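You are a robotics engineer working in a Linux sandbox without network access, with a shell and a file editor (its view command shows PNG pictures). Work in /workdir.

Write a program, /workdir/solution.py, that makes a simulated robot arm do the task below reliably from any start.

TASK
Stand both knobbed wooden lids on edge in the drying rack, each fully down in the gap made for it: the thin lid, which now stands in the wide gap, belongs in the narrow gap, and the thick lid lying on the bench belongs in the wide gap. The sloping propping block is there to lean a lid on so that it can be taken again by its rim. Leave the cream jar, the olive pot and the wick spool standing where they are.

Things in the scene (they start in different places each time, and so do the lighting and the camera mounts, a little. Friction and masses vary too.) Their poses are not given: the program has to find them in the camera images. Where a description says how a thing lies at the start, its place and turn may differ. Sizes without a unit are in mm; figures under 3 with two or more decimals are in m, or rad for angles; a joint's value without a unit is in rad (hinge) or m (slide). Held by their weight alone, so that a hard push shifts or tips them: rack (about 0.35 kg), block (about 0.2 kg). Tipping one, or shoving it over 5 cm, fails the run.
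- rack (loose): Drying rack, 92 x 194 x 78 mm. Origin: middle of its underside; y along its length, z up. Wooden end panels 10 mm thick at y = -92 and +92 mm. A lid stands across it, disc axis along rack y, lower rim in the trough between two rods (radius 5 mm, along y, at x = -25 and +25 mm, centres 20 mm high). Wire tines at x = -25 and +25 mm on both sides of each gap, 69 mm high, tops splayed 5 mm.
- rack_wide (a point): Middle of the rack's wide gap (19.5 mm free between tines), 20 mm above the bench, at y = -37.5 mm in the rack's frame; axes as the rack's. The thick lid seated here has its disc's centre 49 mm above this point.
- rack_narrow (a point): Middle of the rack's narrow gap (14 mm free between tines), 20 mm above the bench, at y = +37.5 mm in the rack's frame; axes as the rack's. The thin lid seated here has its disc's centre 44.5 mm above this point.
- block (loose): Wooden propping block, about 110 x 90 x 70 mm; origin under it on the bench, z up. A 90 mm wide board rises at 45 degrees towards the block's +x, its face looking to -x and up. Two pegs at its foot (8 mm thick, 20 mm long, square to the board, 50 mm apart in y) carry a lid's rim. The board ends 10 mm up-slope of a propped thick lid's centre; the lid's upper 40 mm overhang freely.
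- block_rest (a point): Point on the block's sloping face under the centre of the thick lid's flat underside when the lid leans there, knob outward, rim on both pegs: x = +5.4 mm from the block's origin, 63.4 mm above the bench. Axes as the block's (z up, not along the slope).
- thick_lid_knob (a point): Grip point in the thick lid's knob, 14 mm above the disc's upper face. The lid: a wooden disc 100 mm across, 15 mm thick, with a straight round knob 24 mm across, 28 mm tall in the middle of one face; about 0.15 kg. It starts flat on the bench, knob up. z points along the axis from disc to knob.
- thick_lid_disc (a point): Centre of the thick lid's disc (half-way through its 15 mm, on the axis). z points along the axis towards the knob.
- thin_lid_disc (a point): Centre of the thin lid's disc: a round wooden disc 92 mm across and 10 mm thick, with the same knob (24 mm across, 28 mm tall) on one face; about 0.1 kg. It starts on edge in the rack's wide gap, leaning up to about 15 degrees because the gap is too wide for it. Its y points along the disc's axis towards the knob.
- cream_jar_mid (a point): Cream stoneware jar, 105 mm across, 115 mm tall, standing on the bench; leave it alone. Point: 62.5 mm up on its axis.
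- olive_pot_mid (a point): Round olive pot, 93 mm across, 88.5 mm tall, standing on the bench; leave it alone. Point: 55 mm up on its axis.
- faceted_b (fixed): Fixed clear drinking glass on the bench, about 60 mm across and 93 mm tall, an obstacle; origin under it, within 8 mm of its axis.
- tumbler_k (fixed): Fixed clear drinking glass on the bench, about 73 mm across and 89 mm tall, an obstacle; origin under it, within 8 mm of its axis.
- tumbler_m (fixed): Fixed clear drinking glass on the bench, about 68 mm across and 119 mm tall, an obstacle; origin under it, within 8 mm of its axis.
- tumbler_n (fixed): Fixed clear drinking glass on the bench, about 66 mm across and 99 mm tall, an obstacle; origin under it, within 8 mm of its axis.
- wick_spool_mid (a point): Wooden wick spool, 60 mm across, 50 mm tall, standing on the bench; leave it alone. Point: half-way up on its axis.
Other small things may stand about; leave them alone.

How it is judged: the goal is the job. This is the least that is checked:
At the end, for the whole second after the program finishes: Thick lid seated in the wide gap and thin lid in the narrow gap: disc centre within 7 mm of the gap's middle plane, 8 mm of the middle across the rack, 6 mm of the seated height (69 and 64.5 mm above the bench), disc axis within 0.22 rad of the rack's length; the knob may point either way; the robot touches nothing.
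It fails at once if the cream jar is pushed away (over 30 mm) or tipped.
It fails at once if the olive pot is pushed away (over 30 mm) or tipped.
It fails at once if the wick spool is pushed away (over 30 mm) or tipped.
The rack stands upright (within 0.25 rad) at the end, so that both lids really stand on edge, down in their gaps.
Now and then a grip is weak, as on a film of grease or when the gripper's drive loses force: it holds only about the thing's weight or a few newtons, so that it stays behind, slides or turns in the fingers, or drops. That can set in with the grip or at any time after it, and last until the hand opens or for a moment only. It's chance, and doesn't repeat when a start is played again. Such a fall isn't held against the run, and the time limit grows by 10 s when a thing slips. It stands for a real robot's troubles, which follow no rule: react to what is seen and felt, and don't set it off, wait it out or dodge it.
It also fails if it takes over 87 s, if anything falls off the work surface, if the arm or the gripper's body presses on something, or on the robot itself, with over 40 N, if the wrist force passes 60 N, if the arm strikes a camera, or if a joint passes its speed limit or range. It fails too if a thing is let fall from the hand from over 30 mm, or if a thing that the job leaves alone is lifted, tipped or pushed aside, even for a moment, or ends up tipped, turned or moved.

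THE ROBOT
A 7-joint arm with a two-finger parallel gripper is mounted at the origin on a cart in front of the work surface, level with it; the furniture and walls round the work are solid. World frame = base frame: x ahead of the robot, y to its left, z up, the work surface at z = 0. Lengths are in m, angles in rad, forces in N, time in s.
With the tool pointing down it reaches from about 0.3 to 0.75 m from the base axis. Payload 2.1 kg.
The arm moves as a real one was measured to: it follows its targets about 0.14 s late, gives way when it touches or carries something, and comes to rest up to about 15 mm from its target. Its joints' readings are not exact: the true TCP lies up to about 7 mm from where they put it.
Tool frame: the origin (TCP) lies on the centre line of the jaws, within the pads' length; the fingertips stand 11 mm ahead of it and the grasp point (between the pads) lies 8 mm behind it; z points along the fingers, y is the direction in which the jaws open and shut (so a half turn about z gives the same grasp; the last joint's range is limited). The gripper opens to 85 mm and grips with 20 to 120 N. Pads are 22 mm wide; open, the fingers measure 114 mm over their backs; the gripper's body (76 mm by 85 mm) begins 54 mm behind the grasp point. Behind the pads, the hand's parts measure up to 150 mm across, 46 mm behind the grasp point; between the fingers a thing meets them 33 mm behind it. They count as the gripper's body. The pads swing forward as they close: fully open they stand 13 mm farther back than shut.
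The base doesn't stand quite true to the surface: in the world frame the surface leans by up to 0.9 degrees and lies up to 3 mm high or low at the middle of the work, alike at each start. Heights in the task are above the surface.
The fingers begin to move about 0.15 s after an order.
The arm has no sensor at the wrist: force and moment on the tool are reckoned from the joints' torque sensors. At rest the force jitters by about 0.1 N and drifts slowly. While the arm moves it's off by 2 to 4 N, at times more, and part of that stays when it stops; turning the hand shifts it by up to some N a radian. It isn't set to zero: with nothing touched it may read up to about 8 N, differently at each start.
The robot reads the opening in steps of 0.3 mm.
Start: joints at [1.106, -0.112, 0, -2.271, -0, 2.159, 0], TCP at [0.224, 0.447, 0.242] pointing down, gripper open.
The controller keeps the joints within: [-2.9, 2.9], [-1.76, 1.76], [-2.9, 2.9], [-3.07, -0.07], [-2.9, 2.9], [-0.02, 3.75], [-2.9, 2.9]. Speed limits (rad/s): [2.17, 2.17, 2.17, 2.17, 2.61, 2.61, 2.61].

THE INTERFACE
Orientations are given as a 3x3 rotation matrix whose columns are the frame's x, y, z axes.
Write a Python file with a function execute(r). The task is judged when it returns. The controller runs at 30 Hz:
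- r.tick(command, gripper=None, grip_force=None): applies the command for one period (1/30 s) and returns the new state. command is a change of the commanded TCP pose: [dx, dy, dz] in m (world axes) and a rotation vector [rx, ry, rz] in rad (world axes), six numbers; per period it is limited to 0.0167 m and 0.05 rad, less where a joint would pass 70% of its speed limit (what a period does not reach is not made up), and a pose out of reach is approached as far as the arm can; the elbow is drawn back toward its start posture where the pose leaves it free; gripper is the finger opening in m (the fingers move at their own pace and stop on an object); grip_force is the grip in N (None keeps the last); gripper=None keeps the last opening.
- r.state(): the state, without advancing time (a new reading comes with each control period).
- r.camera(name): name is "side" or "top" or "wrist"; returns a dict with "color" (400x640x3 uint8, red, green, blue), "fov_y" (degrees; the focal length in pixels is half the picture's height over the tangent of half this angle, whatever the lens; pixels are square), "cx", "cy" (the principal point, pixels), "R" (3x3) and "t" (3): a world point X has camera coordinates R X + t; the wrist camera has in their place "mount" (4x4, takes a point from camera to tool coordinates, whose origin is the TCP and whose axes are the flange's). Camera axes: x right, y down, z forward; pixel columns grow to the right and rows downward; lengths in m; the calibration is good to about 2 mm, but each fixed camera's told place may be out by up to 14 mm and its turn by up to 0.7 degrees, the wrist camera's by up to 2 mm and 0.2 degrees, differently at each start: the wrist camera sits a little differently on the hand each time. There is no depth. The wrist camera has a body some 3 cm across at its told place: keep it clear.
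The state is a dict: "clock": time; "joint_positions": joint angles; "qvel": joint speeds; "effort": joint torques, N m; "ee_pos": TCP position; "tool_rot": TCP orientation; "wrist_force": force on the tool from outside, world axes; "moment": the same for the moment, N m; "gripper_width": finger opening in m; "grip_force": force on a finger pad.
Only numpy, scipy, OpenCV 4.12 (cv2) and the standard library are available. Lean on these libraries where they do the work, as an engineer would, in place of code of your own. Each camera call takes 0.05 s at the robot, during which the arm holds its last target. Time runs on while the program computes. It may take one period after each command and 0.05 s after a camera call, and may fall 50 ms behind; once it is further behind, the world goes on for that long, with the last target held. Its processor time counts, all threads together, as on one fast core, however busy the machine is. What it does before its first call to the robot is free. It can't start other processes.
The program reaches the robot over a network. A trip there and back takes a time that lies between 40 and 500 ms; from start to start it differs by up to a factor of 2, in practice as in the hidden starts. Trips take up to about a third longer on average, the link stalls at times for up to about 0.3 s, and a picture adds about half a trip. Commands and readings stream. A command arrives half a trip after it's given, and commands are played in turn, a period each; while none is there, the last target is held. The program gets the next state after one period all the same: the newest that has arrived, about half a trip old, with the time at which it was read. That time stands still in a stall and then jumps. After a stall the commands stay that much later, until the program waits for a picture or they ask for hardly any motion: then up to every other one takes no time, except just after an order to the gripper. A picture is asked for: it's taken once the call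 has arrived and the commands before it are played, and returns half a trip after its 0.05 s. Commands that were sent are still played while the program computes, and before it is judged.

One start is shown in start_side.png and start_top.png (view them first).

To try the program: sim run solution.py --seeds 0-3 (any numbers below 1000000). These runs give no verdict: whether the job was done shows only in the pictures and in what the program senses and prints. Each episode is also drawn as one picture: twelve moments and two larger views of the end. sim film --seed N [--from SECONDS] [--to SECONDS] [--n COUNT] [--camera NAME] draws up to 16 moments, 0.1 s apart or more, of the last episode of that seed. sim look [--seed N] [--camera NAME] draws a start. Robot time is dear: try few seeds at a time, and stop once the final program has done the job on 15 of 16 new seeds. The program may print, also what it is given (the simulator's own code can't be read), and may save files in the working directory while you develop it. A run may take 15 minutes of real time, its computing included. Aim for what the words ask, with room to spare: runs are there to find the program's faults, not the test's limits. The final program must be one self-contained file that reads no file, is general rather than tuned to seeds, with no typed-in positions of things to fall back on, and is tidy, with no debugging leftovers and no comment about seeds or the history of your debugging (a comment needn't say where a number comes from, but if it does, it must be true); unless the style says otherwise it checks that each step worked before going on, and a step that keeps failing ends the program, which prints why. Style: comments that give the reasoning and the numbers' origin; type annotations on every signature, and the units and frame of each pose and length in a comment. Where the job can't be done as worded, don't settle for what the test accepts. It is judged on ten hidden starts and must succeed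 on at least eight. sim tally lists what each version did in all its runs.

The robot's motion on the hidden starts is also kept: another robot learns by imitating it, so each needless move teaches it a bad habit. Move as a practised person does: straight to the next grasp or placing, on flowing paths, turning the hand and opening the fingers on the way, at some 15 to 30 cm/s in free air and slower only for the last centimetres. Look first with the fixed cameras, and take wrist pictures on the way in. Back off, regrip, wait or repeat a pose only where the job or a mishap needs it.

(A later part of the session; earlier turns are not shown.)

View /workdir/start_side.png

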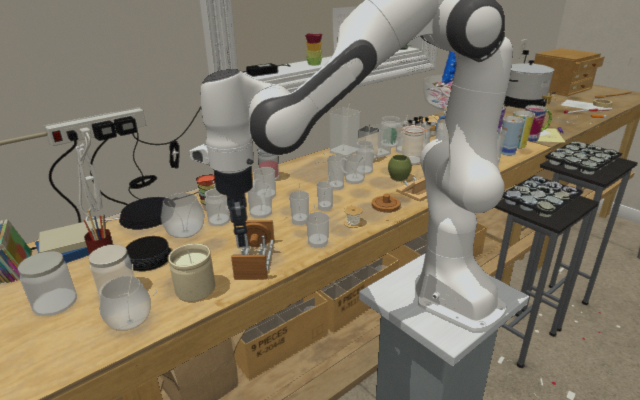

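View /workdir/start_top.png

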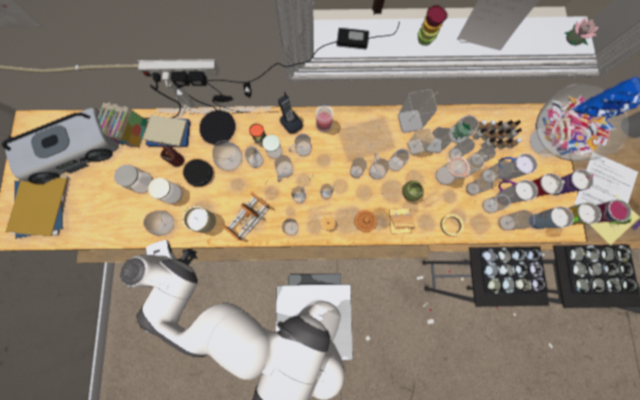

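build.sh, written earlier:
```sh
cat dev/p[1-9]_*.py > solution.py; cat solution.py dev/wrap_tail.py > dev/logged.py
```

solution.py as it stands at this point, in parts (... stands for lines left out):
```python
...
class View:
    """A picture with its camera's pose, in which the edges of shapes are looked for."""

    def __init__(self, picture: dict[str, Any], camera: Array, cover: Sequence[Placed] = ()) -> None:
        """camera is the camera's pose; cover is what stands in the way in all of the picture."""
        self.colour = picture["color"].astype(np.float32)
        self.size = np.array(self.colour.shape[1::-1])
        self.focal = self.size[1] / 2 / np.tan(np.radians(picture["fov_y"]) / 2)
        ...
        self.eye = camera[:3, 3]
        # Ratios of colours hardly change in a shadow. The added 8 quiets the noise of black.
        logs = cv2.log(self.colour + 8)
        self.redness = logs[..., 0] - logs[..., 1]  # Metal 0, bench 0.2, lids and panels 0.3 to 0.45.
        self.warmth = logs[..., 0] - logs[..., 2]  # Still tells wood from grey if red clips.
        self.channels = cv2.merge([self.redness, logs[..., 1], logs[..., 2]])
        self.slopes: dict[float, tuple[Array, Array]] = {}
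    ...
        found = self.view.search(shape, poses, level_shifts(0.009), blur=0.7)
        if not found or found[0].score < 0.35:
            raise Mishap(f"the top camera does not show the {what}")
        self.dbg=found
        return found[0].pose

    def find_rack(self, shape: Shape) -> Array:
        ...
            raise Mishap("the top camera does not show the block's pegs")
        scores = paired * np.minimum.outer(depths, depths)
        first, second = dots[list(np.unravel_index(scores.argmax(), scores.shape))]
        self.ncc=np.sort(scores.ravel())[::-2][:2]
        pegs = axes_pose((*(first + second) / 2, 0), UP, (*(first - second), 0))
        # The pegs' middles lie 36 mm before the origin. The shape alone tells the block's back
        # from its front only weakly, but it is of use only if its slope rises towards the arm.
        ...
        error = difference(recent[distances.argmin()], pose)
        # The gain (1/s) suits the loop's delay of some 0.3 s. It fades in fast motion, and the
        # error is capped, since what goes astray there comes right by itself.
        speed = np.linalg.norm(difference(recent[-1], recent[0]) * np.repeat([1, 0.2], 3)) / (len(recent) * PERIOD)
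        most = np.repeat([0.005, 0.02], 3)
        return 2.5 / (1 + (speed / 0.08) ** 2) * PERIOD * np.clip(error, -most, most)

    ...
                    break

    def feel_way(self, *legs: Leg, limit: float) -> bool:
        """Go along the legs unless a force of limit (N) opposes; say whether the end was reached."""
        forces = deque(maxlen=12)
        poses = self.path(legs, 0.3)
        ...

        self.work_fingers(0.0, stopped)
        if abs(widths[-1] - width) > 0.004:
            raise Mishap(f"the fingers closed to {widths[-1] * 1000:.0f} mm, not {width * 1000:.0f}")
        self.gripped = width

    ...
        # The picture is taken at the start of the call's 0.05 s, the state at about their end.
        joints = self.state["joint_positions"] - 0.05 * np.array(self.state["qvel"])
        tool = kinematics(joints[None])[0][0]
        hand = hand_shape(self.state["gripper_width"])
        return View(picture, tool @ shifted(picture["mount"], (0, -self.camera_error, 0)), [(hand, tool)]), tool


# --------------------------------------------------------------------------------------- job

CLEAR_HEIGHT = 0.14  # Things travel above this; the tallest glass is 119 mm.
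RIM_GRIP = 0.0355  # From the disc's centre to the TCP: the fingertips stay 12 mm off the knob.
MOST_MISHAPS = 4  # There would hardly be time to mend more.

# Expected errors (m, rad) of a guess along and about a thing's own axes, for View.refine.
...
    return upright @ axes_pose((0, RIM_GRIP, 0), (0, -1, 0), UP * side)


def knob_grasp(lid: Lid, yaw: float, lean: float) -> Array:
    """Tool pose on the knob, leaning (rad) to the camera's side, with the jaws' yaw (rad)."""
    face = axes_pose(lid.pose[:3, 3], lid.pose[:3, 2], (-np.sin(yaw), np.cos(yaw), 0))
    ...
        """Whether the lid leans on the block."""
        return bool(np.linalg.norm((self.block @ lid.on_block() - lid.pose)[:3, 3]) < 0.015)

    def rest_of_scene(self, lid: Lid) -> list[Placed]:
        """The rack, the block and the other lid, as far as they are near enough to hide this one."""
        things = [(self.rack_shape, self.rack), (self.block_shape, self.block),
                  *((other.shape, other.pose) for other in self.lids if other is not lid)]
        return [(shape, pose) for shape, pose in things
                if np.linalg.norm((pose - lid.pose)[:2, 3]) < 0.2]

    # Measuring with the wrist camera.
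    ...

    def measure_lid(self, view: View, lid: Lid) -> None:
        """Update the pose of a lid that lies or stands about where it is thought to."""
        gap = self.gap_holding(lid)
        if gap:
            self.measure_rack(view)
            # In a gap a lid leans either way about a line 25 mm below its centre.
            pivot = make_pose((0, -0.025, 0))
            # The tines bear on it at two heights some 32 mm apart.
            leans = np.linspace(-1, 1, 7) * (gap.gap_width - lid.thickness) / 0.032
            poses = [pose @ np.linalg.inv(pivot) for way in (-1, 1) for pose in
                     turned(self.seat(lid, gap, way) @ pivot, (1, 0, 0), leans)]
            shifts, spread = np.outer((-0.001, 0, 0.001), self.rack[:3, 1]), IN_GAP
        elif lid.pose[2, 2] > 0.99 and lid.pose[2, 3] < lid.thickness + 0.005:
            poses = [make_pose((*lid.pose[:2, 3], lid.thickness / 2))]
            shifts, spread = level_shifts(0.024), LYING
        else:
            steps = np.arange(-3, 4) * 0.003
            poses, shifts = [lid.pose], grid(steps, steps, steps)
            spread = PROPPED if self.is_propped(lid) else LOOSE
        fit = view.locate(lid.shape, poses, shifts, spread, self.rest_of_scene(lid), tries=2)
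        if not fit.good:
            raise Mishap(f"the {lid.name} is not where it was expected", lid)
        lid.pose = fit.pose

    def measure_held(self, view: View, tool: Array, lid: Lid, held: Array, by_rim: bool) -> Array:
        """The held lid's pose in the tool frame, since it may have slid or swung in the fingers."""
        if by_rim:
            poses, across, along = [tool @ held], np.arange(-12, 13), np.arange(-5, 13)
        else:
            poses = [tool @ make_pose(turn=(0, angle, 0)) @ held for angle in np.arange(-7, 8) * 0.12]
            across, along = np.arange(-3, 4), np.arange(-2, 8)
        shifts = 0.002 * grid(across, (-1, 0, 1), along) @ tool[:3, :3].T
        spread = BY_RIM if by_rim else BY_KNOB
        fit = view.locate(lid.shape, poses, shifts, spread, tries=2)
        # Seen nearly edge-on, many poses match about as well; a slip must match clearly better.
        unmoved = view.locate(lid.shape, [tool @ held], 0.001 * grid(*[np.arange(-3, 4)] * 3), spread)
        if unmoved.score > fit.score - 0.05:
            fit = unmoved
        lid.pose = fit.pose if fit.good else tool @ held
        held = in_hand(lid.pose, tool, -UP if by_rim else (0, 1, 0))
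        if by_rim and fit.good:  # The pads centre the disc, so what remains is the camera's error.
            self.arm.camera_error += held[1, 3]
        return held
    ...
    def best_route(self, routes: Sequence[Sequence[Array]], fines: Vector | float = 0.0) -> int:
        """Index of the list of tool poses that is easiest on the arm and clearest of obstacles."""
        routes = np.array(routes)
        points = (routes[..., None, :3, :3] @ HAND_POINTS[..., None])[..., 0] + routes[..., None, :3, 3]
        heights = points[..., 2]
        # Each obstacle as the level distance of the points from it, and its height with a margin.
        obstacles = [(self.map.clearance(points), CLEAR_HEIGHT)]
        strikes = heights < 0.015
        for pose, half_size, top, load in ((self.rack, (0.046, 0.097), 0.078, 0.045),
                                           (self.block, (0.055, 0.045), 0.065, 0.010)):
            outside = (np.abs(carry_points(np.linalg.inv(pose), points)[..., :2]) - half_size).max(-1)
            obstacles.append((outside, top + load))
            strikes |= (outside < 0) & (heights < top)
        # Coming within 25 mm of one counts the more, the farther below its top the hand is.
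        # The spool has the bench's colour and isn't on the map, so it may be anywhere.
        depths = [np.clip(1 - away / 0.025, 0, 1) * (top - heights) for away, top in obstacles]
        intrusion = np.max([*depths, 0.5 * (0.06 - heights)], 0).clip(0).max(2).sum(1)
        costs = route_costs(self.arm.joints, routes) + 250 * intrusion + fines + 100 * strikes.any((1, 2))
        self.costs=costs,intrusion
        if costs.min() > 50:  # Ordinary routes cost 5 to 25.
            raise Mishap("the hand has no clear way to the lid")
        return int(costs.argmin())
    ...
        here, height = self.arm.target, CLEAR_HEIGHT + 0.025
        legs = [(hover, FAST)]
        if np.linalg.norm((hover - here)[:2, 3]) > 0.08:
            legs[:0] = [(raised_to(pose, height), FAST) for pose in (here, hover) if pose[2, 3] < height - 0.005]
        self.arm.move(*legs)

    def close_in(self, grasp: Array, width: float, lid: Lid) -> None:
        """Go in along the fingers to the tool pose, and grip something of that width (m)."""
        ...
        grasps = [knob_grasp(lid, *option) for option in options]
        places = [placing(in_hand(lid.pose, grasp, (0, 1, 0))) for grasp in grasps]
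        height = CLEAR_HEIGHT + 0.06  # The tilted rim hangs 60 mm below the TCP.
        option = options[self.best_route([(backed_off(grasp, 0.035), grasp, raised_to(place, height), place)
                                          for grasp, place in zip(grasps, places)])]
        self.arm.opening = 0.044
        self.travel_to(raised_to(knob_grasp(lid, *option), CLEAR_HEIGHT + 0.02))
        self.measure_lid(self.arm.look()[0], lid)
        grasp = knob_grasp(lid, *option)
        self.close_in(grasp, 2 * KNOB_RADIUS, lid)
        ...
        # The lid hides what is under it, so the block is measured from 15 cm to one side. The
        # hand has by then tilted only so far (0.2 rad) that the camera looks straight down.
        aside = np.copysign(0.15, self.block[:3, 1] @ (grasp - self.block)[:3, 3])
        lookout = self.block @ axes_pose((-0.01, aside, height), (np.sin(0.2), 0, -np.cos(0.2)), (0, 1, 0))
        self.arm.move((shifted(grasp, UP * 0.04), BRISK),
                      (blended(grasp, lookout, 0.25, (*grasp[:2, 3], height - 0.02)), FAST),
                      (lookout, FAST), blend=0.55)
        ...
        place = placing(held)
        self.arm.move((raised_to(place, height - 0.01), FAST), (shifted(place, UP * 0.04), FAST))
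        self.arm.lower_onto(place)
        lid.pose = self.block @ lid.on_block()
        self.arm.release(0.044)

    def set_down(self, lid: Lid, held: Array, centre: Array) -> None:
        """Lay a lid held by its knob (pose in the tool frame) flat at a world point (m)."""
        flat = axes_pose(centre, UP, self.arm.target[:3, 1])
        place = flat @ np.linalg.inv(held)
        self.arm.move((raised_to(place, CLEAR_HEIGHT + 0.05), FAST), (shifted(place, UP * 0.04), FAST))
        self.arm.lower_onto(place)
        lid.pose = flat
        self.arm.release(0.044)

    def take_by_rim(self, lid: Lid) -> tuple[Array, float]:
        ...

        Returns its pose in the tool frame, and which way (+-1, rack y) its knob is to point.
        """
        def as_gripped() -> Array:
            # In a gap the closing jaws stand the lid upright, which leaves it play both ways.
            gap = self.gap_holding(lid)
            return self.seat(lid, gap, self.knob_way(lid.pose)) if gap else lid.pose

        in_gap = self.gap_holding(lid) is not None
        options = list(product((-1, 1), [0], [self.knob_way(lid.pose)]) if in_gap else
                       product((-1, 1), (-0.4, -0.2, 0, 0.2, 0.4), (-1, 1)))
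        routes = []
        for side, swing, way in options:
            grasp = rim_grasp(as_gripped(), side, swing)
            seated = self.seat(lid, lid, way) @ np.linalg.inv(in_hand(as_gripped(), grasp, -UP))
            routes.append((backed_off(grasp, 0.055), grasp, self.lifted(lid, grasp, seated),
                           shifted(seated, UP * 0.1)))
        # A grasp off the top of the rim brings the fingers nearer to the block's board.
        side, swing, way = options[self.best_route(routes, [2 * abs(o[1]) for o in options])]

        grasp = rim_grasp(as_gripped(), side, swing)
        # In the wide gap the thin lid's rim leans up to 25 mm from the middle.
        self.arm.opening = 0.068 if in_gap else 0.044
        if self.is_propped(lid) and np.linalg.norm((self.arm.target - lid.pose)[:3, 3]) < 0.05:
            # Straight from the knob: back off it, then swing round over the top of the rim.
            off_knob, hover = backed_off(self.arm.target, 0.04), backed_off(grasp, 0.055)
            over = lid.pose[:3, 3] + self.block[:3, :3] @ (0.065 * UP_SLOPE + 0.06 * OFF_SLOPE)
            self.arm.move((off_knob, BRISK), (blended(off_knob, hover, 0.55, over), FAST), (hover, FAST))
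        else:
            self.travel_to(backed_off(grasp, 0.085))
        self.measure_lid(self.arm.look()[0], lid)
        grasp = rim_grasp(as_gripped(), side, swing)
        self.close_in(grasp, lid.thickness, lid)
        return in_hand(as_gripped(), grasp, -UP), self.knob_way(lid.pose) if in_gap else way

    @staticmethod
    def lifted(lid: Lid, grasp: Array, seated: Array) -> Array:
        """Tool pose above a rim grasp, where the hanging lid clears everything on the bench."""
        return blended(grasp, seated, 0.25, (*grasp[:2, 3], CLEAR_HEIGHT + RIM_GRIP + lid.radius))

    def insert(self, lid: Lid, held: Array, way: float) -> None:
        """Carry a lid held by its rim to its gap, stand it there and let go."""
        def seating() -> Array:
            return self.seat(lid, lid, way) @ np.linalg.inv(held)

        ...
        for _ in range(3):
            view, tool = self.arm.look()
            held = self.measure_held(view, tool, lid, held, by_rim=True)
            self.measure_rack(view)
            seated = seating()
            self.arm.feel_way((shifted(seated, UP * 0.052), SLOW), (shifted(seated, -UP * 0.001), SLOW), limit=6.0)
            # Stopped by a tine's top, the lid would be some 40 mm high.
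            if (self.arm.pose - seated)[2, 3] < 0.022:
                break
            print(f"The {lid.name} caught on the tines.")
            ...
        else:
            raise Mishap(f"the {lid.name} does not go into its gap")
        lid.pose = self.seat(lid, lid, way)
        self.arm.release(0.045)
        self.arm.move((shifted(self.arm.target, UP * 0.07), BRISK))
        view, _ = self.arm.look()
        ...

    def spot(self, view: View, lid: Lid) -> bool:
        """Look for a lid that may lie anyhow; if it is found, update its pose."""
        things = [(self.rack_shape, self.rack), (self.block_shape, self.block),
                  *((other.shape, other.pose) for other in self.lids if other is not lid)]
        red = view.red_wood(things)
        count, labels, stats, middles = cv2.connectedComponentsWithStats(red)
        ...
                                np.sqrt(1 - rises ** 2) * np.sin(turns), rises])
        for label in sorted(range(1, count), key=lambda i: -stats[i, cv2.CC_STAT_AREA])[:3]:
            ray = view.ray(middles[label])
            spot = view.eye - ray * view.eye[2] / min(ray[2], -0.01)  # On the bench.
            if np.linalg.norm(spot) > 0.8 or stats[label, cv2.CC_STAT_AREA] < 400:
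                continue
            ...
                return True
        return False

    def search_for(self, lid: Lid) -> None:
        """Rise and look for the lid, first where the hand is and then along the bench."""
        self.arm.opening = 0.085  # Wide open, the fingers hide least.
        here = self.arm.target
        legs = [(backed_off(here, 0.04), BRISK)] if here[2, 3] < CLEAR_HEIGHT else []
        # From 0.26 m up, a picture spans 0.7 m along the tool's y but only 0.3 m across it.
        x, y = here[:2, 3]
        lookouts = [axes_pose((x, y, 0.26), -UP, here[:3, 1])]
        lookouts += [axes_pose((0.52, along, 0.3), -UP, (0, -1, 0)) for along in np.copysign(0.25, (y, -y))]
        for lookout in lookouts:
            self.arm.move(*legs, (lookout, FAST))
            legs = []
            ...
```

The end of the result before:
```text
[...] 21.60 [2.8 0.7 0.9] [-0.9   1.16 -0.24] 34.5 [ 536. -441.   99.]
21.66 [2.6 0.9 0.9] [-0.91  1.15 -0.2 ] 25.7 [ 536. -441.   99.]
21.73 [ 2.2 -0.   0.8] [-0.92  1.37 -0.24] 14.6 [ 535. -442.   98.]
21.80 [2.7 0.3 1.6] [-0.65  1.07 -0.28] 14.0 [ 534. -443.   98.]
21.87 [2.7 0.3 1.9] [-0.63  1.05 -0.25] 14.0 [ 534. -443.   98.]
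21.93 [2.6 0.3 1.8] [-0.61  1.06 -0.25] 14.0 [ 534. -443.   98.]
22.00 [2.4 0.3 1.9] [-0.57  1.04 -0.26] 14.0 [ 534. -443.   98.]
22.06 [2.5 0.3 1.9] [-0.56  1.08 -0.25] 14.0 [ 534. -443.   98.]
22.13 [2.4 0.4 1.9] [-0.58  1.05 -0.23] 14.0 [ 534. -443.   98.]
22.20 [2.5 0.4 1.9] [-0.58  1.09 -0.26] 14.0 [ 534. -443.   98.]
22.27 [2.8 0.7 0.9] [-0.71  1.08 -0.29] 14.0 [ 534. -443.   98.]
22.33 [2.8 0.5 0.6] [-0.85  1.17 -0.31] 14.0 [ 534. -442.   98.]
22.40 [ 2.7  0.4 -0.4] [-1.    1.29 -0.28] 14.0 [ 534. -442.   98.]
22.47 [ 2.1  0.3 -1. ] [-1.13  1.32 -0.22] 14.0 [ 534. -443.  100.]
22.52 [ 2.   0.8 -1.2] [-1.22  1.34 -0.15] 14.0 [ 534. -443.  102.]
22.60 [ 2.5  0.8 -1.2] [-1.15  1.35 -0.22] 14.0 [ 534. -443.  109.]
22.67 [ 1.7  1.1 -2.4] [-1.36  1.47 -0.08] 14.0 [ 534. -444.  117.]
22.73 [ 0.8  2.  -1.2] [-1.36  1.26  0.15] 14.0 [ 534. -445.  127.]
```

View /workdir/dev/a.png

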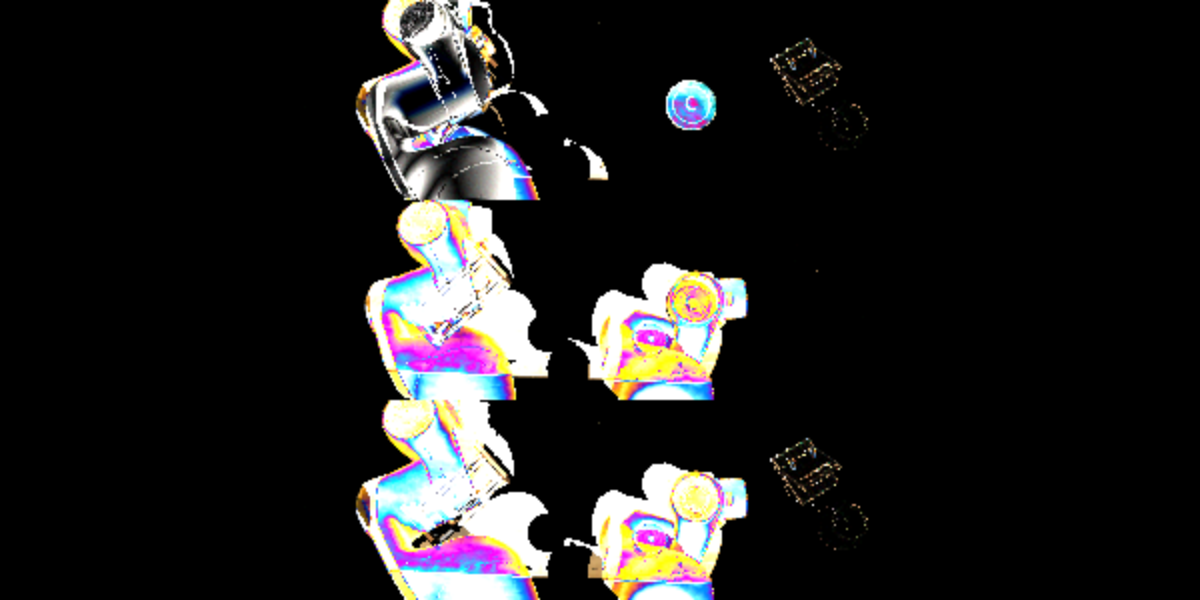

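```bash
cd /workdir && cp solution.py dev/old/solution_v3.py && cat dev/mock.py dev/ttop.py dev/tspot.py; awk 'length>100{print FILENAME":"FNR": "length}' dev/p[1-5]_*.py; python3 -m pyflakes solution.py 2>&1 | head
```

```text
# offline kinematic mock: real top picture, fitted plant, perfect wrist perception
from common import *
import kin,plant
class Mock:
    def __init__(s,top,dyn=False):
        s.top=top;s.q=kin.Q0.copy();s.qc=s.q.copy();s.v=np.zeros(7);s.t=0;s.w=.085;s.g=.085;s.stop=0;s.log=[];s.dyn=dyn;s.hist=[s.q.copy()]*3;s.P=plant.unpack(np.load('dev/plant.npy'));s.bias=np.load('dev/plant.npy')[29:36]*.3;s.P['f']=s.P['f']*np.exp(np.random.default_rng(int(top['t'][1]*1e4)).normal(0,.15,7))
        p,R,_=kin.fk(s.q);s.T=np.eye(4);s.T[:3,:3]=R;s.T[:3,3]=p
    def state(s):
        p,R,_=kin.fk(s.q);return dict(clock=s.t,joint_positions=s.q.copy(),qvel=s.v,ee_pos=p,tool_rot=R,wrist_force=np.zeros(3),gripper_width=s.w,grip_force=0)
    def adv(s):
        s.t+=1/30;s.hist.append(s.qc.copy())
        if s.dyn:
            M=plant.mass(s.q);J=kin.fk(s.q)[2]
            for a in (.5,1): s.q,s.v=plant.step(s.q,s.v,s.hist[-4]*(1-a)+a*s.hist[-3],M,J,s.P,1/60,s.bias-J[2]*1.3*(s.job.arm.gripped>0 if hasattr(s,'job') else 0))
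        else: s.q=s.q+.25*(s.hist[-3]-s.q)
        s.w=np.clip(max(s.g,s.stop),s.w-.004,s.w+.004)
    def tick(s,c,g=None,f=None):
        s.T=displaced(s.T,np.array(c));s.g=g;q=kin.track(s.qc,s.T[:3,3],s.T[:3,:3],.025);s.sp=np.max(np.abs(q-s.qc)*30/JOINT_SPEED);s.qc=q;s.adv();s.log.append((s.q.copy(),s.sp,s.job.arm.target,s.w,s.v.copy()));return s.state()
    def camera(s,n):
        for i in range(5):s.adv()
        return s.top
def run(top,dyn=False):
    r=Mock(top,dyn);r.ev=[];r.ch=[];r.routes=[]
    tn=Lid('thin',.046,.01,.0375,.014,.0645);tk=Lid('thick',.05,.015,-.0375,.0195,.069)
    j=Job(r,tn,tk,RS,BS);r.job=j;a=j.arm
    r.lv=[];r.ins=[]
    def look(): r.camera('');a.state=r.state();r.lv.append(np.linalg.norm(kinematics(r.q[None])[1][0,:3]@r.v));return None,a.pose
    a.look=look;j.measure_lid=j.measure_block=j.measure_rack=lambda *x:None;j.measure_held=lambda v,t,l,h,by_rim:h
    g0,r0,b0=a.grip,a.release,j.best_route
    def grip(w): r.stop=w;g0(w);r.ev.append(difference(a.pose,a.target))
    def rel(w): r.ev.append(difference(a.pose,a.target));r0(w)
    def br(x,*f):
        t=time.process_time();k=b0(x,*f);r.ch.append(f'{k}:{j.costs[0][k]:.1f}/{j.costs[1][k]*1e3:.0f}');r.routes.append(np.array(x[k]));r.tb=time.process_time()-t;return k
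    a.grip,a.release,j.best_route=grip,rel,br
    f0=a.feel_way
    def fw(*legs,limit):
        k=len(r.log);o=f0(*legs,limit=limit)
        if limit==6:
            T=legs[-1][0];P=kinematics(np.array([l[0] for l in r.log[k:]]))[0];d=(P-T)[:,:3,3]@T[:3,:3];m=d[:,2]>-.04;r.ins.append(np.abs(d[m,:2]).max(0))
        return o
    a.feel_way=fw
    j.run();return r
RS=rack_shape([thin,thick]);BS=block_shape()
def one(i):
    top=TOPS[i];r=run(top,True);Q=np.array([l[0] for l in r.log]);m=np.minimum(Q-JOINT_RANGE[0],JOINT_RANGE[1]-Q).min(0);W=kinematics(Q)[2];P=kinematics(Q)[0]
    pts=(P[:,None,:3,:3]@HAND_POINTS[...,None])[...,0]+P[:,None,:3,3];cl=r.job.map.clearance(pts);rk=carry_points(np.linalg.inv(r.job.rack),pts)
    near=(cl<.008)&((np.abs(rk[...,:2])-(.07,.11)).max(-1)>0);zmin=pts[...,2][near].min() if near.any() else 1
    v=r.job.map.view;im=cv2.resize(top['color'][...,::-1],None,fx=3,fy=3,interpolation=cv2.INTER_CUBIC)
    low=pts[pts[...,2]<.125]
    for p in low[np.argsort(-low[:,2])]:
        u=(v.project(np.r_[p[:2],.04])*3+1).astype(int);cv2.circle(im,tuple(u.tolist()),1,(0,0,255) if p[2]<.095 else (255,0,0),-1)
    cv2.putText(im,str(i),(570,470),0,1,(255,255,255),2)
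    return f"{i} {r.t:.1f} {r.ch} {m[3:].round(2)} q4max {Q[:,3].max():.2f} wr {np.hypot(W[:,0],W[:,1]).min():.2f} err {1e3*np.abs(np.array(r.ev)[:,:3]).max():.1f} zmin {zmin*1e3:.0f}",zmin,im[440:780,560:1380]
TOPS=pickle.load(open('dev/tops.pkl','rb'))
if __name__=='__main__':
    from multiprocessing import Pool
    O=Pool(4).map(one,range(60));[print(o[0]) for o in O];cv2.imwrite('dev/a.png',tile([o[2] for o in sorted(O,key=lambda o:o[1])[:10]],2))
from common import *
RS=rack_shape([thin,thick]);BS=block_shape();ims=[];out=[];old=pickle.load(open('dev/layouts.pkl','rb'))
for i,c in enumerate(pickle.load(open('dev/tops.pkl','rb'))):
    t=time.process_time();P=BenchMap(c)
    rack=P.find_rack(RS);s1=P.dbg[0].score
    st=[rack@axis_pose((0,y,.0645),(0,w,0)) for y in (-.0375,.0375) for w in(-1,1)]
    tn=P.confirm(thin.shape,st,'thin');s4=P.dbg[0].score
    if (tn[:3,3]-rack[:3,3])@rack[:3,1]>0: rack=rack@make_pose(turn=UP*np.pi)
    lid=P.find_flat_lid(thick);s2=P.dbg[0].score
    blk=P.find_block(BS);s3=P.dbg[0].score
    print(i,np.array([time.process_time()-t,s1,s4,s2,s3]).round(2),P.ncc.round(2),np.round([np.linalg.norm((a-b)[:3,3])*1e3 for a,b in zip(old[i],(rack,tn,lid,blk))]),round(tn[:3,2]@rack[:3,1]))
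    out.append((rack,tn,lid,blk))
pickle.dump(out,open('dev/layouts.pkl','wb'))
from common import *
import types
np.set_printoptions(precision=2)
RS,BS=rack_shape([thin,thick]),block_shape();ims=[]
def job(L,i):
    j=Job.__new__(Job);j.lids=(thin,thick);j.rack_shape,j.block_shape=RS,BS;j.arm=types.SimpleNamespace(camera_error=0)
    last=lambda n:([f[2] for f in L['fits'] if f[1]==n and f[0]<=i] or [make_pose((9,9,0))])[-1]
    j.rack,j.block,thin.pose,thick.pose=(last(len(s.points)) for s in (RS,BS,thin.shape,thick.shape));j.layout_is_rough=False
    if i<4: thick.pose=[f[2] for f in L['fits'] if f[1]==len(thick.shape.points)][0]
    return j
for a in (sys.argv[1:] if __name__=='__main__' else []):
    k,i,w=a.split(':');i=int(i);lid=thin if w=='n' else thick
    L=pickle.load(open(glob.glob(f'dev/*/*{k}.pkl')[0],'rb'));j=job(L,i);v=wview(*L['pics'][i][1:3]);t=time.process_time();j.dbg=[];ok=j.spot(v,lid)
    print(a,ok,round(time.process_time()-t,2))
    for r,s,f in j.dbg[:20:3]:print('  %.1f %.2f %.2f %d'%(r,s,f.score,f.count),f.pose[:3,3]*1e3,f.pose[:3,2])
    im=draw(v,[(lid.grooved,lid.pose)],3);ims.append(cv2.getRectSubPix(im,(640,560),tuple(v.project(lid.pose[:3,3])*3)) if ok else cv2.resize(im,(640,560)))
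if ims: cv2.imwrite('dev/a.png',tile(ims,3))
dev/p3_vision.py:22: 101
dev/p3_vision.py:32: 102
dev/p4_arm.py:139: 115
dev/p4_arm.py:202: 101
dev/p4_arm.py:244: 101
dev/p4_arm.py:261: 112
dev/p5_job.py:110: 101
dev/p5_job.py:182: 102
dev/p5_job.py:188: 102
dev/p5_job.py:202: 104
dev/p5_job.py:209: 102
dev/p5_job.py:216: 106
dev/p5_job.py:227: 113
dev/p5_job.py:251: 108
dev/p5_job.py:263: 107
dev/p5_job.py:285: 103
dev/p5_job.py:319: 105
dev/p5_job.py:350: 115
dev/p5_job.py:395: 104
dev/p5_job.py:398: 105
dev/p5_job.py:401: 101
dev/p5_job.py:402: 101
dev/p5_job.py:417: 108
```

```bash
cd /workdir && cat > dev/edit.py <<'E'
import re
def sub(f,*pairs):
    s=open(f).read()
    for a,b in pairs:
        assert s.count(a)==1,(f,a,s.count(a))
        s=s.replace(a,b)
    open(f,'w').write(s)
E
cat > /tmp/e1.py <<'E'
import sys;sys.path.insert(0,'dev')
from edit import sub
sub('dev/p3_vision.py',
('''    def __init__(self, picture: dict[str, Any], camera: Array, cover: Sequence[Placed] = ()) -> None:
''','''    def __init__(self, picture: dict[str, Any], camera: Array,
                 cover: Sequence[Placed] = ()) -> None:
'''),
('''        self.redness = logs[..., 0] - logs[..., 1]  # Metal 0, bench 0.2, lids and panels 0.3 to 0.45.
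''','''        self.redness = logs[..., 0] - logs[..., 1]  # Metal 0, bench 0.2, red wood 0.3 to 0.45.
'''),
('        self.dbg=found\n',''),
('        self.ncc=np.sort(scores.ravel())[::-2][:2]\n',''),
)
sub('dev/p4_arm.py',
('''        speed = np.linalg.norm(difference(recent[-1], recent[0]) * np.repeat([1, 0.2], 3)) / (len(recent) * PERIOD)
''','''        travel = difference(recent[-1], recent[0]) * np.repeat([1, 0.2], 3)  # Turns at 0.2 m.
        speed = np.linalg.norm(travel) / (len(recent) * PERIOD)
'''),
('''Go along the legs unless a force of limit (N) opposes; say whether the end was reached.''',
 '''Go along the legs unless a force of limit (N) opposes; True if the end was reached.'''),
('''f"the fingers closed to {widths[-1] * 1000:.0f} mm, not {width * 1000:.0f}"''',
 '''f"the fingers closed to {widths[-1]:.3f} m, not {width:.3f} m"'''),
('''        hand = hand_shape(self.state["gripper_width"])
        return View(picture, tool @ shifted(picture["mount"], (0, -self.camera_error, 0)), [(hand, tool)]), tool
''','''        camera = tool @ shifted(picture["mount"], (0, -self.camera_error, 0))
        return View(picture, camera, [(hand_shape(self.state["gripper_width"]), tool)]), tool
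'''),
)
sub('dev/p5_job.py',
('''        """The rack, the block and the other lid, as far as they are near enough to hide this one."""
''','''        """The rack, the block and the other lid, as far as they are near enough to hide it."""
'''),
('''    def rest_of_scene(self, lid: Lid) -> list[Placed]:
''','''    def rest_of_scene(self, lid: Lid, within: float) -> list[Placed]:
'''),
('''as far as they are near enough to hide it."""''','''if within a distance (m) of this one."""'''),
('if np.linalg.norm((pose - lid.pose)[:2, 3]) < 0.2]','if np.linalg.norm((pose - lid.pose)[:2, 3]) < within]'),
('''spread, self.rest_of_scene(lid), tries=2)''','''spread, self.rest_of_scene(lid, 0.2), tries=2)'''),
('''        things = [(self.rack_shape, self.rack), (self.block_shape, self.block),
                  *((other.shape, other.pose) for other in self.lids if other is not lid)]
        red = view''','''        things = self.rest_of_scene(lid, np.inf)
        red = view'''),
('''            poses = [tool @ make_pose(turn=(0, angle, 0)) @ held for angle in np.arange(-7, 8) * 0.12]
''','''            poses = [swung @ held for swung in turned(tool, (0, 1, 0), np.arange(-7, 8) * 0.12)]
'''),
('''        unmoved = view.locate(lid.shape, [tool @ held], 0.001 * grid(*[np.arange(-3, 4)] * 3), spread)
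''','''        steps = np.arange(-3, 4) * 0.001
        unmoved = view.locate(lid.shape, [tool @ held], grid(steps, steps, steps), spread)
'''),
('''        points = (routes[..., None, :3, :3] @ HAND_POINTS[..., None])[..., 0] + routes[..., None, :3, 3]
''','''        points = HAND_POINTS @ routes[..., :3, :3].swapaxes(2, 3) + routes[..., None, :3, 3]
'''),
('''            outside = (np.abs(carry_points(np.linalg.inv(pose), points)[..., :2]) - half_size).max(-1)
''','''            local = carry_points(np.linalg.inv(pose), points)
            outside = (np.abs(local[..., :2]) - half_size).max(-1)
'''),
('''        costs = route_costs(self.arm.joints, routes) + 250 * intrusion + fines + 100 * strikes.any((1, 2))
        self.costs=costs,intrusion
''','''        costs = route_costs(self.arm.joints, routes) + fines
        costs += 250 * intrusion + 100 * strikes.any((1, 2))
'''),
('''            legs[:0] = [(raised_to(pose, height), FAST) for pose in (here, hover) if pose[2, 3] < height - 0.005]
''','''            legs[:0] = [(raised_to(pose, height), FAST) for pose in (here, hover)
                        if pose[2, 3] < height - 0.005]
'''),
('''        option = options[self.best_route([(backed_off(grasp, 0.035), grasp, raised_to(place, height), place)
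                                          for grasp, place in zip(grasps, places)])]
        self.arm.opening = 0.044
        self.travel_to(raised_to(knob_grasp(lid, *option), CLEAR_HEIGHT + 0.02))
''','''        routes = [(backed_off(grasp, 0.035), grasp, raised_to(place, height), place)
                  for grasp, place in zip(grasps, places)]
        option = options[self.best_route(routes)]
        self.arm.opening = OPEN
        self.travel_to(raised_to(shifted(knob_grasp(lid, *option), UP * 0.07), CLEAR_HEIGHT + 0.02))
'''),
('''        lookout = self.block @ axes_pose((-0.01, aside, height), (np.sin(0.2), 0, -np.cos(0.2)), (0, 1, 0))
''','''        pointing = (np.sin(0.2), 0, -np.cos(0.2))
        lookout = self.block @ axes_pose((-0.01, aside, height), pointing, (0, 1, 0))
'''),
('''        lid.pose = self.block @ lid.on_block()
        self.arm.release(0.044)''','''        lid.pose = self.block @ lid.on_block()
        self.arm.release(OPEN)'''),
('''        self.arm.move((raised_to(place, CLEAR_HEIGHT + 0.05), FAST), (shifted(place, UP * 0.04), FAST))
''','''        self.arm.move((raised_to(place, CLEAR_HEIGHT + 0.05), FAST),
                      (shifted(place, UP * 0.04), FAST))
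'''),
('''        lid.pose = flat
        self.arm.release(0.044)''','''        lid.pose = flat
        self.arm.release(OPEN)'''),
('self.arm.release(0.045)','self.arm.release(OPEN)'),
('''MOST_MISHAPS = 4''','''OPEN = 0.044  # 10 mm clear on each side of a knob; any wider, the knuckles need more room.
MOST_MISHAPS = 4'''),
('''            self.arm.feel_way((shifted(seated, UP * 0.052), SLOW), (shifted(seated, -UP * 0.001), SLOW), limit=6.0)
''','''            self.arm.feel_way((shifted(seated, UP * 0.052), SLOW),
                              (shifted(seated, -UP * 0.001), SLOW), limit=6.0)
'''),
('''            self.measure_rack(view)
            seated = seating()''','''            with suppress(Mishap):  # If the lid hides the rack, its earlier place has to do.
                self.measure_rack(view)
            seated = seating()'''),
)
s=open('dev/p5_job.py').read()
a=s.index('        def as_gripped() -> Array:');b=s.index('    @staticmethod')
s=s[:a]+'''        gap = self.gap_holding(lid)

        def as_gripped(lift: float) -> Array:
            # In a gap the closing jaws stand the lid upright, which leaves it play both ways.
            return self.seat(lid, gap, self.knob_way(lid.pose)) if gap else steepened(lid, lift)

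        # If something tall stands behind a leaning lid, the hand can come in more steeply; the
        # lower pad then lifts the rim as it closes. That raises the knuckles by some 25 mm.
        options = list(product((-1, 1), [0], [0], [self.knob_way(lid.pose)]) if gap else
                       product((-1, 1), (-0.4, -0.2, 0, 0.2, 0.4), (0, 0.2), (-1, 1)))
        routes, fines = [], []
        for side, swing, lift, way in options:
            grasp = rim_grasp(as_gripped(lift), side, swing)
            held = in_hand(as_gripped(lift), grasp, -UP)
            seated = self.seat(lid, lid, way) @ np.linalg.inv(held)
            routes.append((backed_off(grasp, 0.055), grasp, self.lifted(lid, grasp, seated),
                           shifted(seated, UP * 0.1)))
            # A swing brings the fingers nearer to the block's board, a lift nearer to the rim.
            fines.append(2 * abs(swing) + 20 * lift)
        side, swing, lift, way = options[self.best_route(routes, fines)]

        grasp = rim_grasp(as_gripped(lift), side, swing)
        # In the wide gap the thin lid's rim leans up to 25 mm from the middle, and a lift of
        # 0.2 rad leaves a rim 20 mm from the middle of the jaws.
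        self.arm.opening = 0.07 if gap or lift else OPEN
        if self.is_propped(lid) and np.linalg.norm((self.arm.target - lid.pose)[:3, 3]) < 0.05:
            # Straight from the knob: back off it, then swing round over the top of the rim.
            off_knob, hover = backed_off(self.arm.target, 0.04), backed_off(grasp, 0.055)
            over = lid.pose[:3, 3] + self.block[:3, :3] @ (0.065 * UP_SLOPE + 0.06 * OFF_SLOPE)
            self.arm.move((off_knob, BRISK), (blended(off_knob, hover, 0.55, over), FAST),
                          (hover, FAST))
        else:
            self.travel_to(backed_off(grasp, 0.085))
        self.measure_lid(self.arm.look()[0], lid)
        grasp = rim_grasp(as_gripped(lift), side, swing)
        self.close_in(grasp, lid.thickness, lid)
        return in_hand(as_gripped(lift), grasp, -UP), self.knob_way(lid.pose) if gap else way

'''+s[b:]
s=s.replace('''def knob_grasp(''','''def steepened(lid: Lid, angle: float) -> Array:
    """A leaning lid's pose when it is raised by an angle (rad) about its lowest point."""
    upright = axes_pose(lid.pose[:3, 3], lid.pose[:3, 2], UP)
    knob_up = np.sign(upright[2, 2])
    foot = make_pose((0, -lid.radius, -knob_up * lid.thickness / 2))
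    return upright @ foot @ make_pose(turn=(knob_up * angle, 0, 0)) @ np.linalg.inv(foot)


def knob_grasp(''',1)
a=s.index('            spot = view.eye');b=s.index('    def search_for')
s=s[:a]+'''            on_bench = view.eye - ray * view.eye[2] / min(ray[2], -0.01)
            if np.linalg.norm(on_bench) > 0.8 or stats[label, cv2.CC_STAT_AREA] < 400:
                continue  # Out of reach, or too few pixels for a lid.
            # Its centre is on that ray: on the bench, or on something up to a glass's height.
            centres = on_bench + np.outer(np.array((0.01, 0.03, 0.05, 0.07, 0.1)) / ray[2], ray)
            shifts = (centres[:, None] - centres[2] + level_shifts(0.02, 0.005)).reshape(-1, 3)
            poses = [axis_pose(centres[2], axis) for axis in axes]
            best, best_rank = None, 15.0  # Some 25 points' worth of clear edges.
            for find in view.search(lid.shape, poses, shifts, blur=3.0)[:10]:
                for pose in turned(find.pose, (1, 0, 0), (0, np.pi)):  # Knob on either side.
                    pose = view.refine(lid.grooved, pose, LOOSE, things).pose
                    fit = view.refine(lid.grooved, pose, LOOSE, things)
                    # The best pose matches the most edges, and also accounts for the red patch.
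                    share = np.mean(view.silhouette(lid.shape, fit.pose)[labels == label])
                    rank = (fit.score - 0.35) * fit.count * share ** 3
                    if rank > best_rank:
                        best, best_rank = fit, rank
            if best and best.good:
                lid.pose = best.pose
                return True
        return False

'''+s[b:]
a=s.index('        x, y = here[:2, 3]');b=s.index('        for lookout in lookouts')
s=s[:a]+'''        lookouts = [axes_pose((*here[:2, 3], 0.26), -UP, here[:3, 1])]
        # The lids are carried between the rack and the block; two more pictures cover that way.
        ends = np.array([self.rack[:2, 3], self.block[:2, 3]])
        places = sorted(np.array([[0.75, 0.25], [0.25, 0.75]]) @ ends,
                        key=lambda place: np.linalg.norm(place - here[:2, 3]))
        lookouts += [axes_pose((*place, 0.3), -UP, (0, -1, 0)) for place in places]
'''+s[b:]
open('dev/p5_job.py','w').write(s)
sub('dev/mock.py',("r.ch.append(f'{k}:{j.costs[0][k]:.1f}/{j.costs[1][k]*1e3:.0f}')","r.ch.append(f'{k}'+('L' if len(x)==40 and k//2%2 else ''))"))
E
python3 /tmp/e1.py && sh dev/build.sh && awk 'length>100{print FILENAME":"FNR": "length}' solution.py; export OMP_NUM_THREADS=1; time python3 dev/mock.py
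```

```text
0 30.0 ['0', '37', '21'] [0.33 1.33 0.59 0.47] q4max -1.32 wr 0.27 err 2.9 zmin 129
1 27.6 ['1', '33', '13'] [0.57 1.64 0.59 0.74] q4max -1.23 wr 0.37 err 2.0 zmin 145
2 29.4 ['0', '12', '24'] [0.37 1.69 1.23 0.78] q4max -1.33 wr 0.28 err 1.9 zmin 121
3 29.6 ['1', '18', '25'] [0.27 1.66 1.26 0.53] q4max -1.86 wr 0.25 err 2.3 zmin 142
4 26.0 ['1', '28', '16'] [0.33 1.35 0.7  2.28] q4max -1.10 wr 0.31 err 3.1 zmin 157
5 28.5 ['0', '20', '24'] [0.22 1.76 0.96 1.18] q4max -1.37 wr 0.23 err 1.6 zmin 165
6 28.6 ['0', '28', '24'] [0.26 1.61 0.8  2.34] q4max -1.29 wr 0.24 err 2.9 zmin 213
7 27.3 ['1', '48', '8'] [0.28 1.46 1.1  0.95] q4max -1.58 wr 0.26 err 2.7 zmin 186
8 27.9 ['1', '28', '21'] [0.32 1.71 0.84 2.12] q4max -1.81 wr 0.27 err 2.1 zmin 215
9 28.3 ['1', '28', '21'] [0.25 1.02 0.77 2.07] q4max -1.45 wr 0.26 err 2.5 zmin 160
10 26.9 ['1', '29', '8'] [0.41 1.65 0.51 2.15] q4max -1.22 wr 0.31 err 2.2 zmin 180
11 25.7 ['1', '32', '16'] [0.33 1.42 0.69 2.34] q4max -1.54 wr 0.28 err 3.2 zmin 187
12 27.1 ['1', '57', '12'] [0.5  1.45 1.15 0.33] q4max -1.28 wr 0.34 err 3.3 zmin 180
13 27.1 ['1', '57', '12'] [0.32 1.34 1.12 0.43] q4max -1.28 wr 0.27 err 3.0 zmin 181
14 28.1 ['1', '24', '7L'] [0.46 1.62 0.83 1.11] q4max -1.57 wr 0.32 err 3.5 zmin 180
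15 25.4 ['1', '32', '12'] [0.27 1.43 0.66 2.27] q4max -1.43 wr 0.29 err 3.3 zmin 182
16 28.0 ['0', '24', '12'] [0.41 1.83 0.83 1.28] q4max -1.81 wr 0.30 err 2.5 zmin 183
17 28.3 ['0', '24', '8'] [0.26 1.33 0.91 1.15] q4max -1.37 wr 0.26 err 2.1 zmin 184
18 27.4 ['1', '28', '10L'] [0.36 1.67 0.71 2.35] q4max -1.20 wr 0.29 err 2.5 zmin 143
19 26.3 ['1', '28', '8'] [0.33 1.39 0.71 2.13] q4max -1.45 wr 0.28 err 2.1 zmin 183
20 30.9 ['1', '16', '21'] [0.22 1.26 1.07 0.57] q4max -1.61 wr 0.24 err 3.4 zmin 186
21 29.2 ['0', '12', '24'] [0.3  1.74 1.12 0.67] q4max -1.58 wr 0.26 err 3.3 zmin 207
22 27.4 ['0', '28', '9'] [0.6  1.9  0.86 2.03] q4max -1.26 wr 0.37 err 1.8 zmin 140
23 26.6 ['1', '29', '12'] [0.33 1.34 0.52 2.26] q4max -1.35 wr 0.28 err 2.7 zmin 162
24 29.8 ['1', '21', '24'] [0.3  1.57 1.03 0.3 ] q4max -1.11 wr 0.26 err 2.1 zmin 174
25 28.6 ['0', '25', '20'] [0.31 1.35 0.83 1.18] q4max -1.24 wr 0.26 err 2.4 zmin 212
26 26.8 ['0', '32', '13'] [0.31 1.47 0.67 1.91] q4max -1.32 wr 0.30 err 2.8 zmin 181
27 27.2 ['1', '54', '12'] [0.45 1.58 1.19 0.36] q4max -1.28 wr 0.32 err 2.0 zmin 179
28 26.3 ['1', '32', '12'] [0.28 1.93 0.67 2.11] q4max -1.17 wr 0.28 err 3.4 zmin 133
29 27.3 ['1', '52', '12'] [0.35 1.48 1.13 0.63] q4max -1.47 wr 0.29 err 2.9 zmin 185
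30 29.3 ['1', '12', '25'] [0.3  1.6  1.11 0.69] q4max -1.66 wr 0.26 err 2.5 zmin 211
31 27.3 ['0', '55', '13'] [0.42 1.48 1.1  0.28] q4max -1.27 wr 0.31 err 3.6 zmin 173
32 29.6 ['0', '22', '24'] [0.3  1.09 0.96 0.72] q4max -1.24 wr 0.26 err 1.6 zmin 201
33 27.3 ['1', '53', '8'] [0.34 1.52 1.18 0.51] q4max -1.24 wr 0.28 err 3.9 zmin 123
34 29.3 ['1', '16', '21'] [0.24 1.1  1.03 1.32] q4max -1.61 wr 0.26 err 2.5 zmin 203
35 29.1 ['1', '32', '21'] [0.32 1.11 0.72 2.35] q4max -1.15 wr 0.28 err 3.1 zmin 150
36 28.1 ['0', '24', '8'] [0.47 1.74 0.89 0.84] q4max -1.36 wr 0.32 err 2.8 zmin 183
37 27.8 ['1', '17', '25'] [0.33 1.49 1.15 0.7 ] q4max -1.34 wr 0.27 err 3.5 zmin 211
38 27.1 ['0', '32', '13'] [0.41 1.69 0.76 2.19] q4max -1.23 wr 0.31 err 2.1 zmin 184
39 28.2 ['0', '24', '24'] [0.27 1.46 0.94 2.08] q4max -1.67 wr 0.24 err 2.0 zmin 208
40 29.9 ['0', '18', '20'] [0.23 1.52 1.21 0.82] q4max -1.52 wr 0.23 err 2.2 zmin 198
41 27.2 ['0', '58', '9'] [0.39 1.49 1.18 0.28] q4max -1.84 wr 0.30 err 1.8 zmin 134
42 29.0 ['1', '16', '21'] [0.37 1.15 1.05 0.77] q4max -1.12 wr 0.28 err 3.3 zmin 208
43 27.2 ['1', '32', '25'] [0.28 1.43 0.67 2.23] q4max -1.59 wr 0.29 err 3.6 zmin 215
44 28.1 ['1', '32', '21'] [0.29 1.42 0.7  2.34] q4max -1.53 wr 0.27 err 2.0 zmin 213
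45 26.7 ['0', '57', '13'] [0.65 1.81 1.31 0.36] q4max -1.65 wr 0.39 err 2.2 zmin 161
46 30.6 ['1', '36', '23L'] [0.26 1.52 0.79 1.23] q4max -1.73 wr 0.26 err 3.8 zmin 218
47 26.9 ['1', '55', '8'] [0.46 1.56 1.18 0.28] q4max -1.67 wr 0.32 err 2.0 zmin 138
48 29.2 ['1', '16', '25'] [0.31 1.34 0.98 0.98] q4max -1.50 wr 0.27 err 3.0 zmin 211
49 27.3 ['0', '28', '11L'] [0.52 2.19 0.78 1.93] q4max -1.02 wr 0.36 err 2.1 zmin 105
50 27.9 ['1', '28', '13'] [0.33 1.62 0.68 0.5 ] q4max -1.33 wr 0.31 err 2.6 zmin 202
51 27.6 ['1', '47', '16'] [0.5  1.65 1.04 0.55] q4max -1.12 wr 0.36 err 2.3 zmin 185
52 27.2 ['1', '32', '19L'] [0.22 1.79 0.68 0.5 ] q4max -1.83 wr 0.24 err 3.4 zmin 182
53 28.1 ['1', '32', '21'] [0.31 1.49 0.67 2.38] q4max -1.42 wr 0.27 err 2.8 zmin 217
54 27.6 ['0', '55', '19L'] [0.45 1.96 1.22 0.3 ] q4max -1.02 wr 0.34 err 2.1 zmin 109
55 29.0 ['0', '32', '20'] [0.3  0.87 0.69 1.97] q4max -1.38 wr 0.26 err 3.5 zmin 194
56 28.5 ['1', '20', '25'] [0.32 1.36 1.01 1.6 ] q4max -1.30 wr 0.26 err 3.2 zmin 205
57 27.8 ['0', '32', '20'] [0.25 1.23 0.71 2.34] q4max -1.39 wr 0.24 err 2.6 zmin 146
58 28.4 ['0', '24', '28'] [0.27 1.52 0.97 1.61] q4max -0.92 wr 0.25 err 3.5 zmin 128
59 29.6 ['0', '13', '8'] [0.52 1.81 1.21 0.56] q4max -1.28 wr 0.34 err 2.1 zmin 171

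real	0m49.797s
user	3m1.184s
sys	0m0.608s
```

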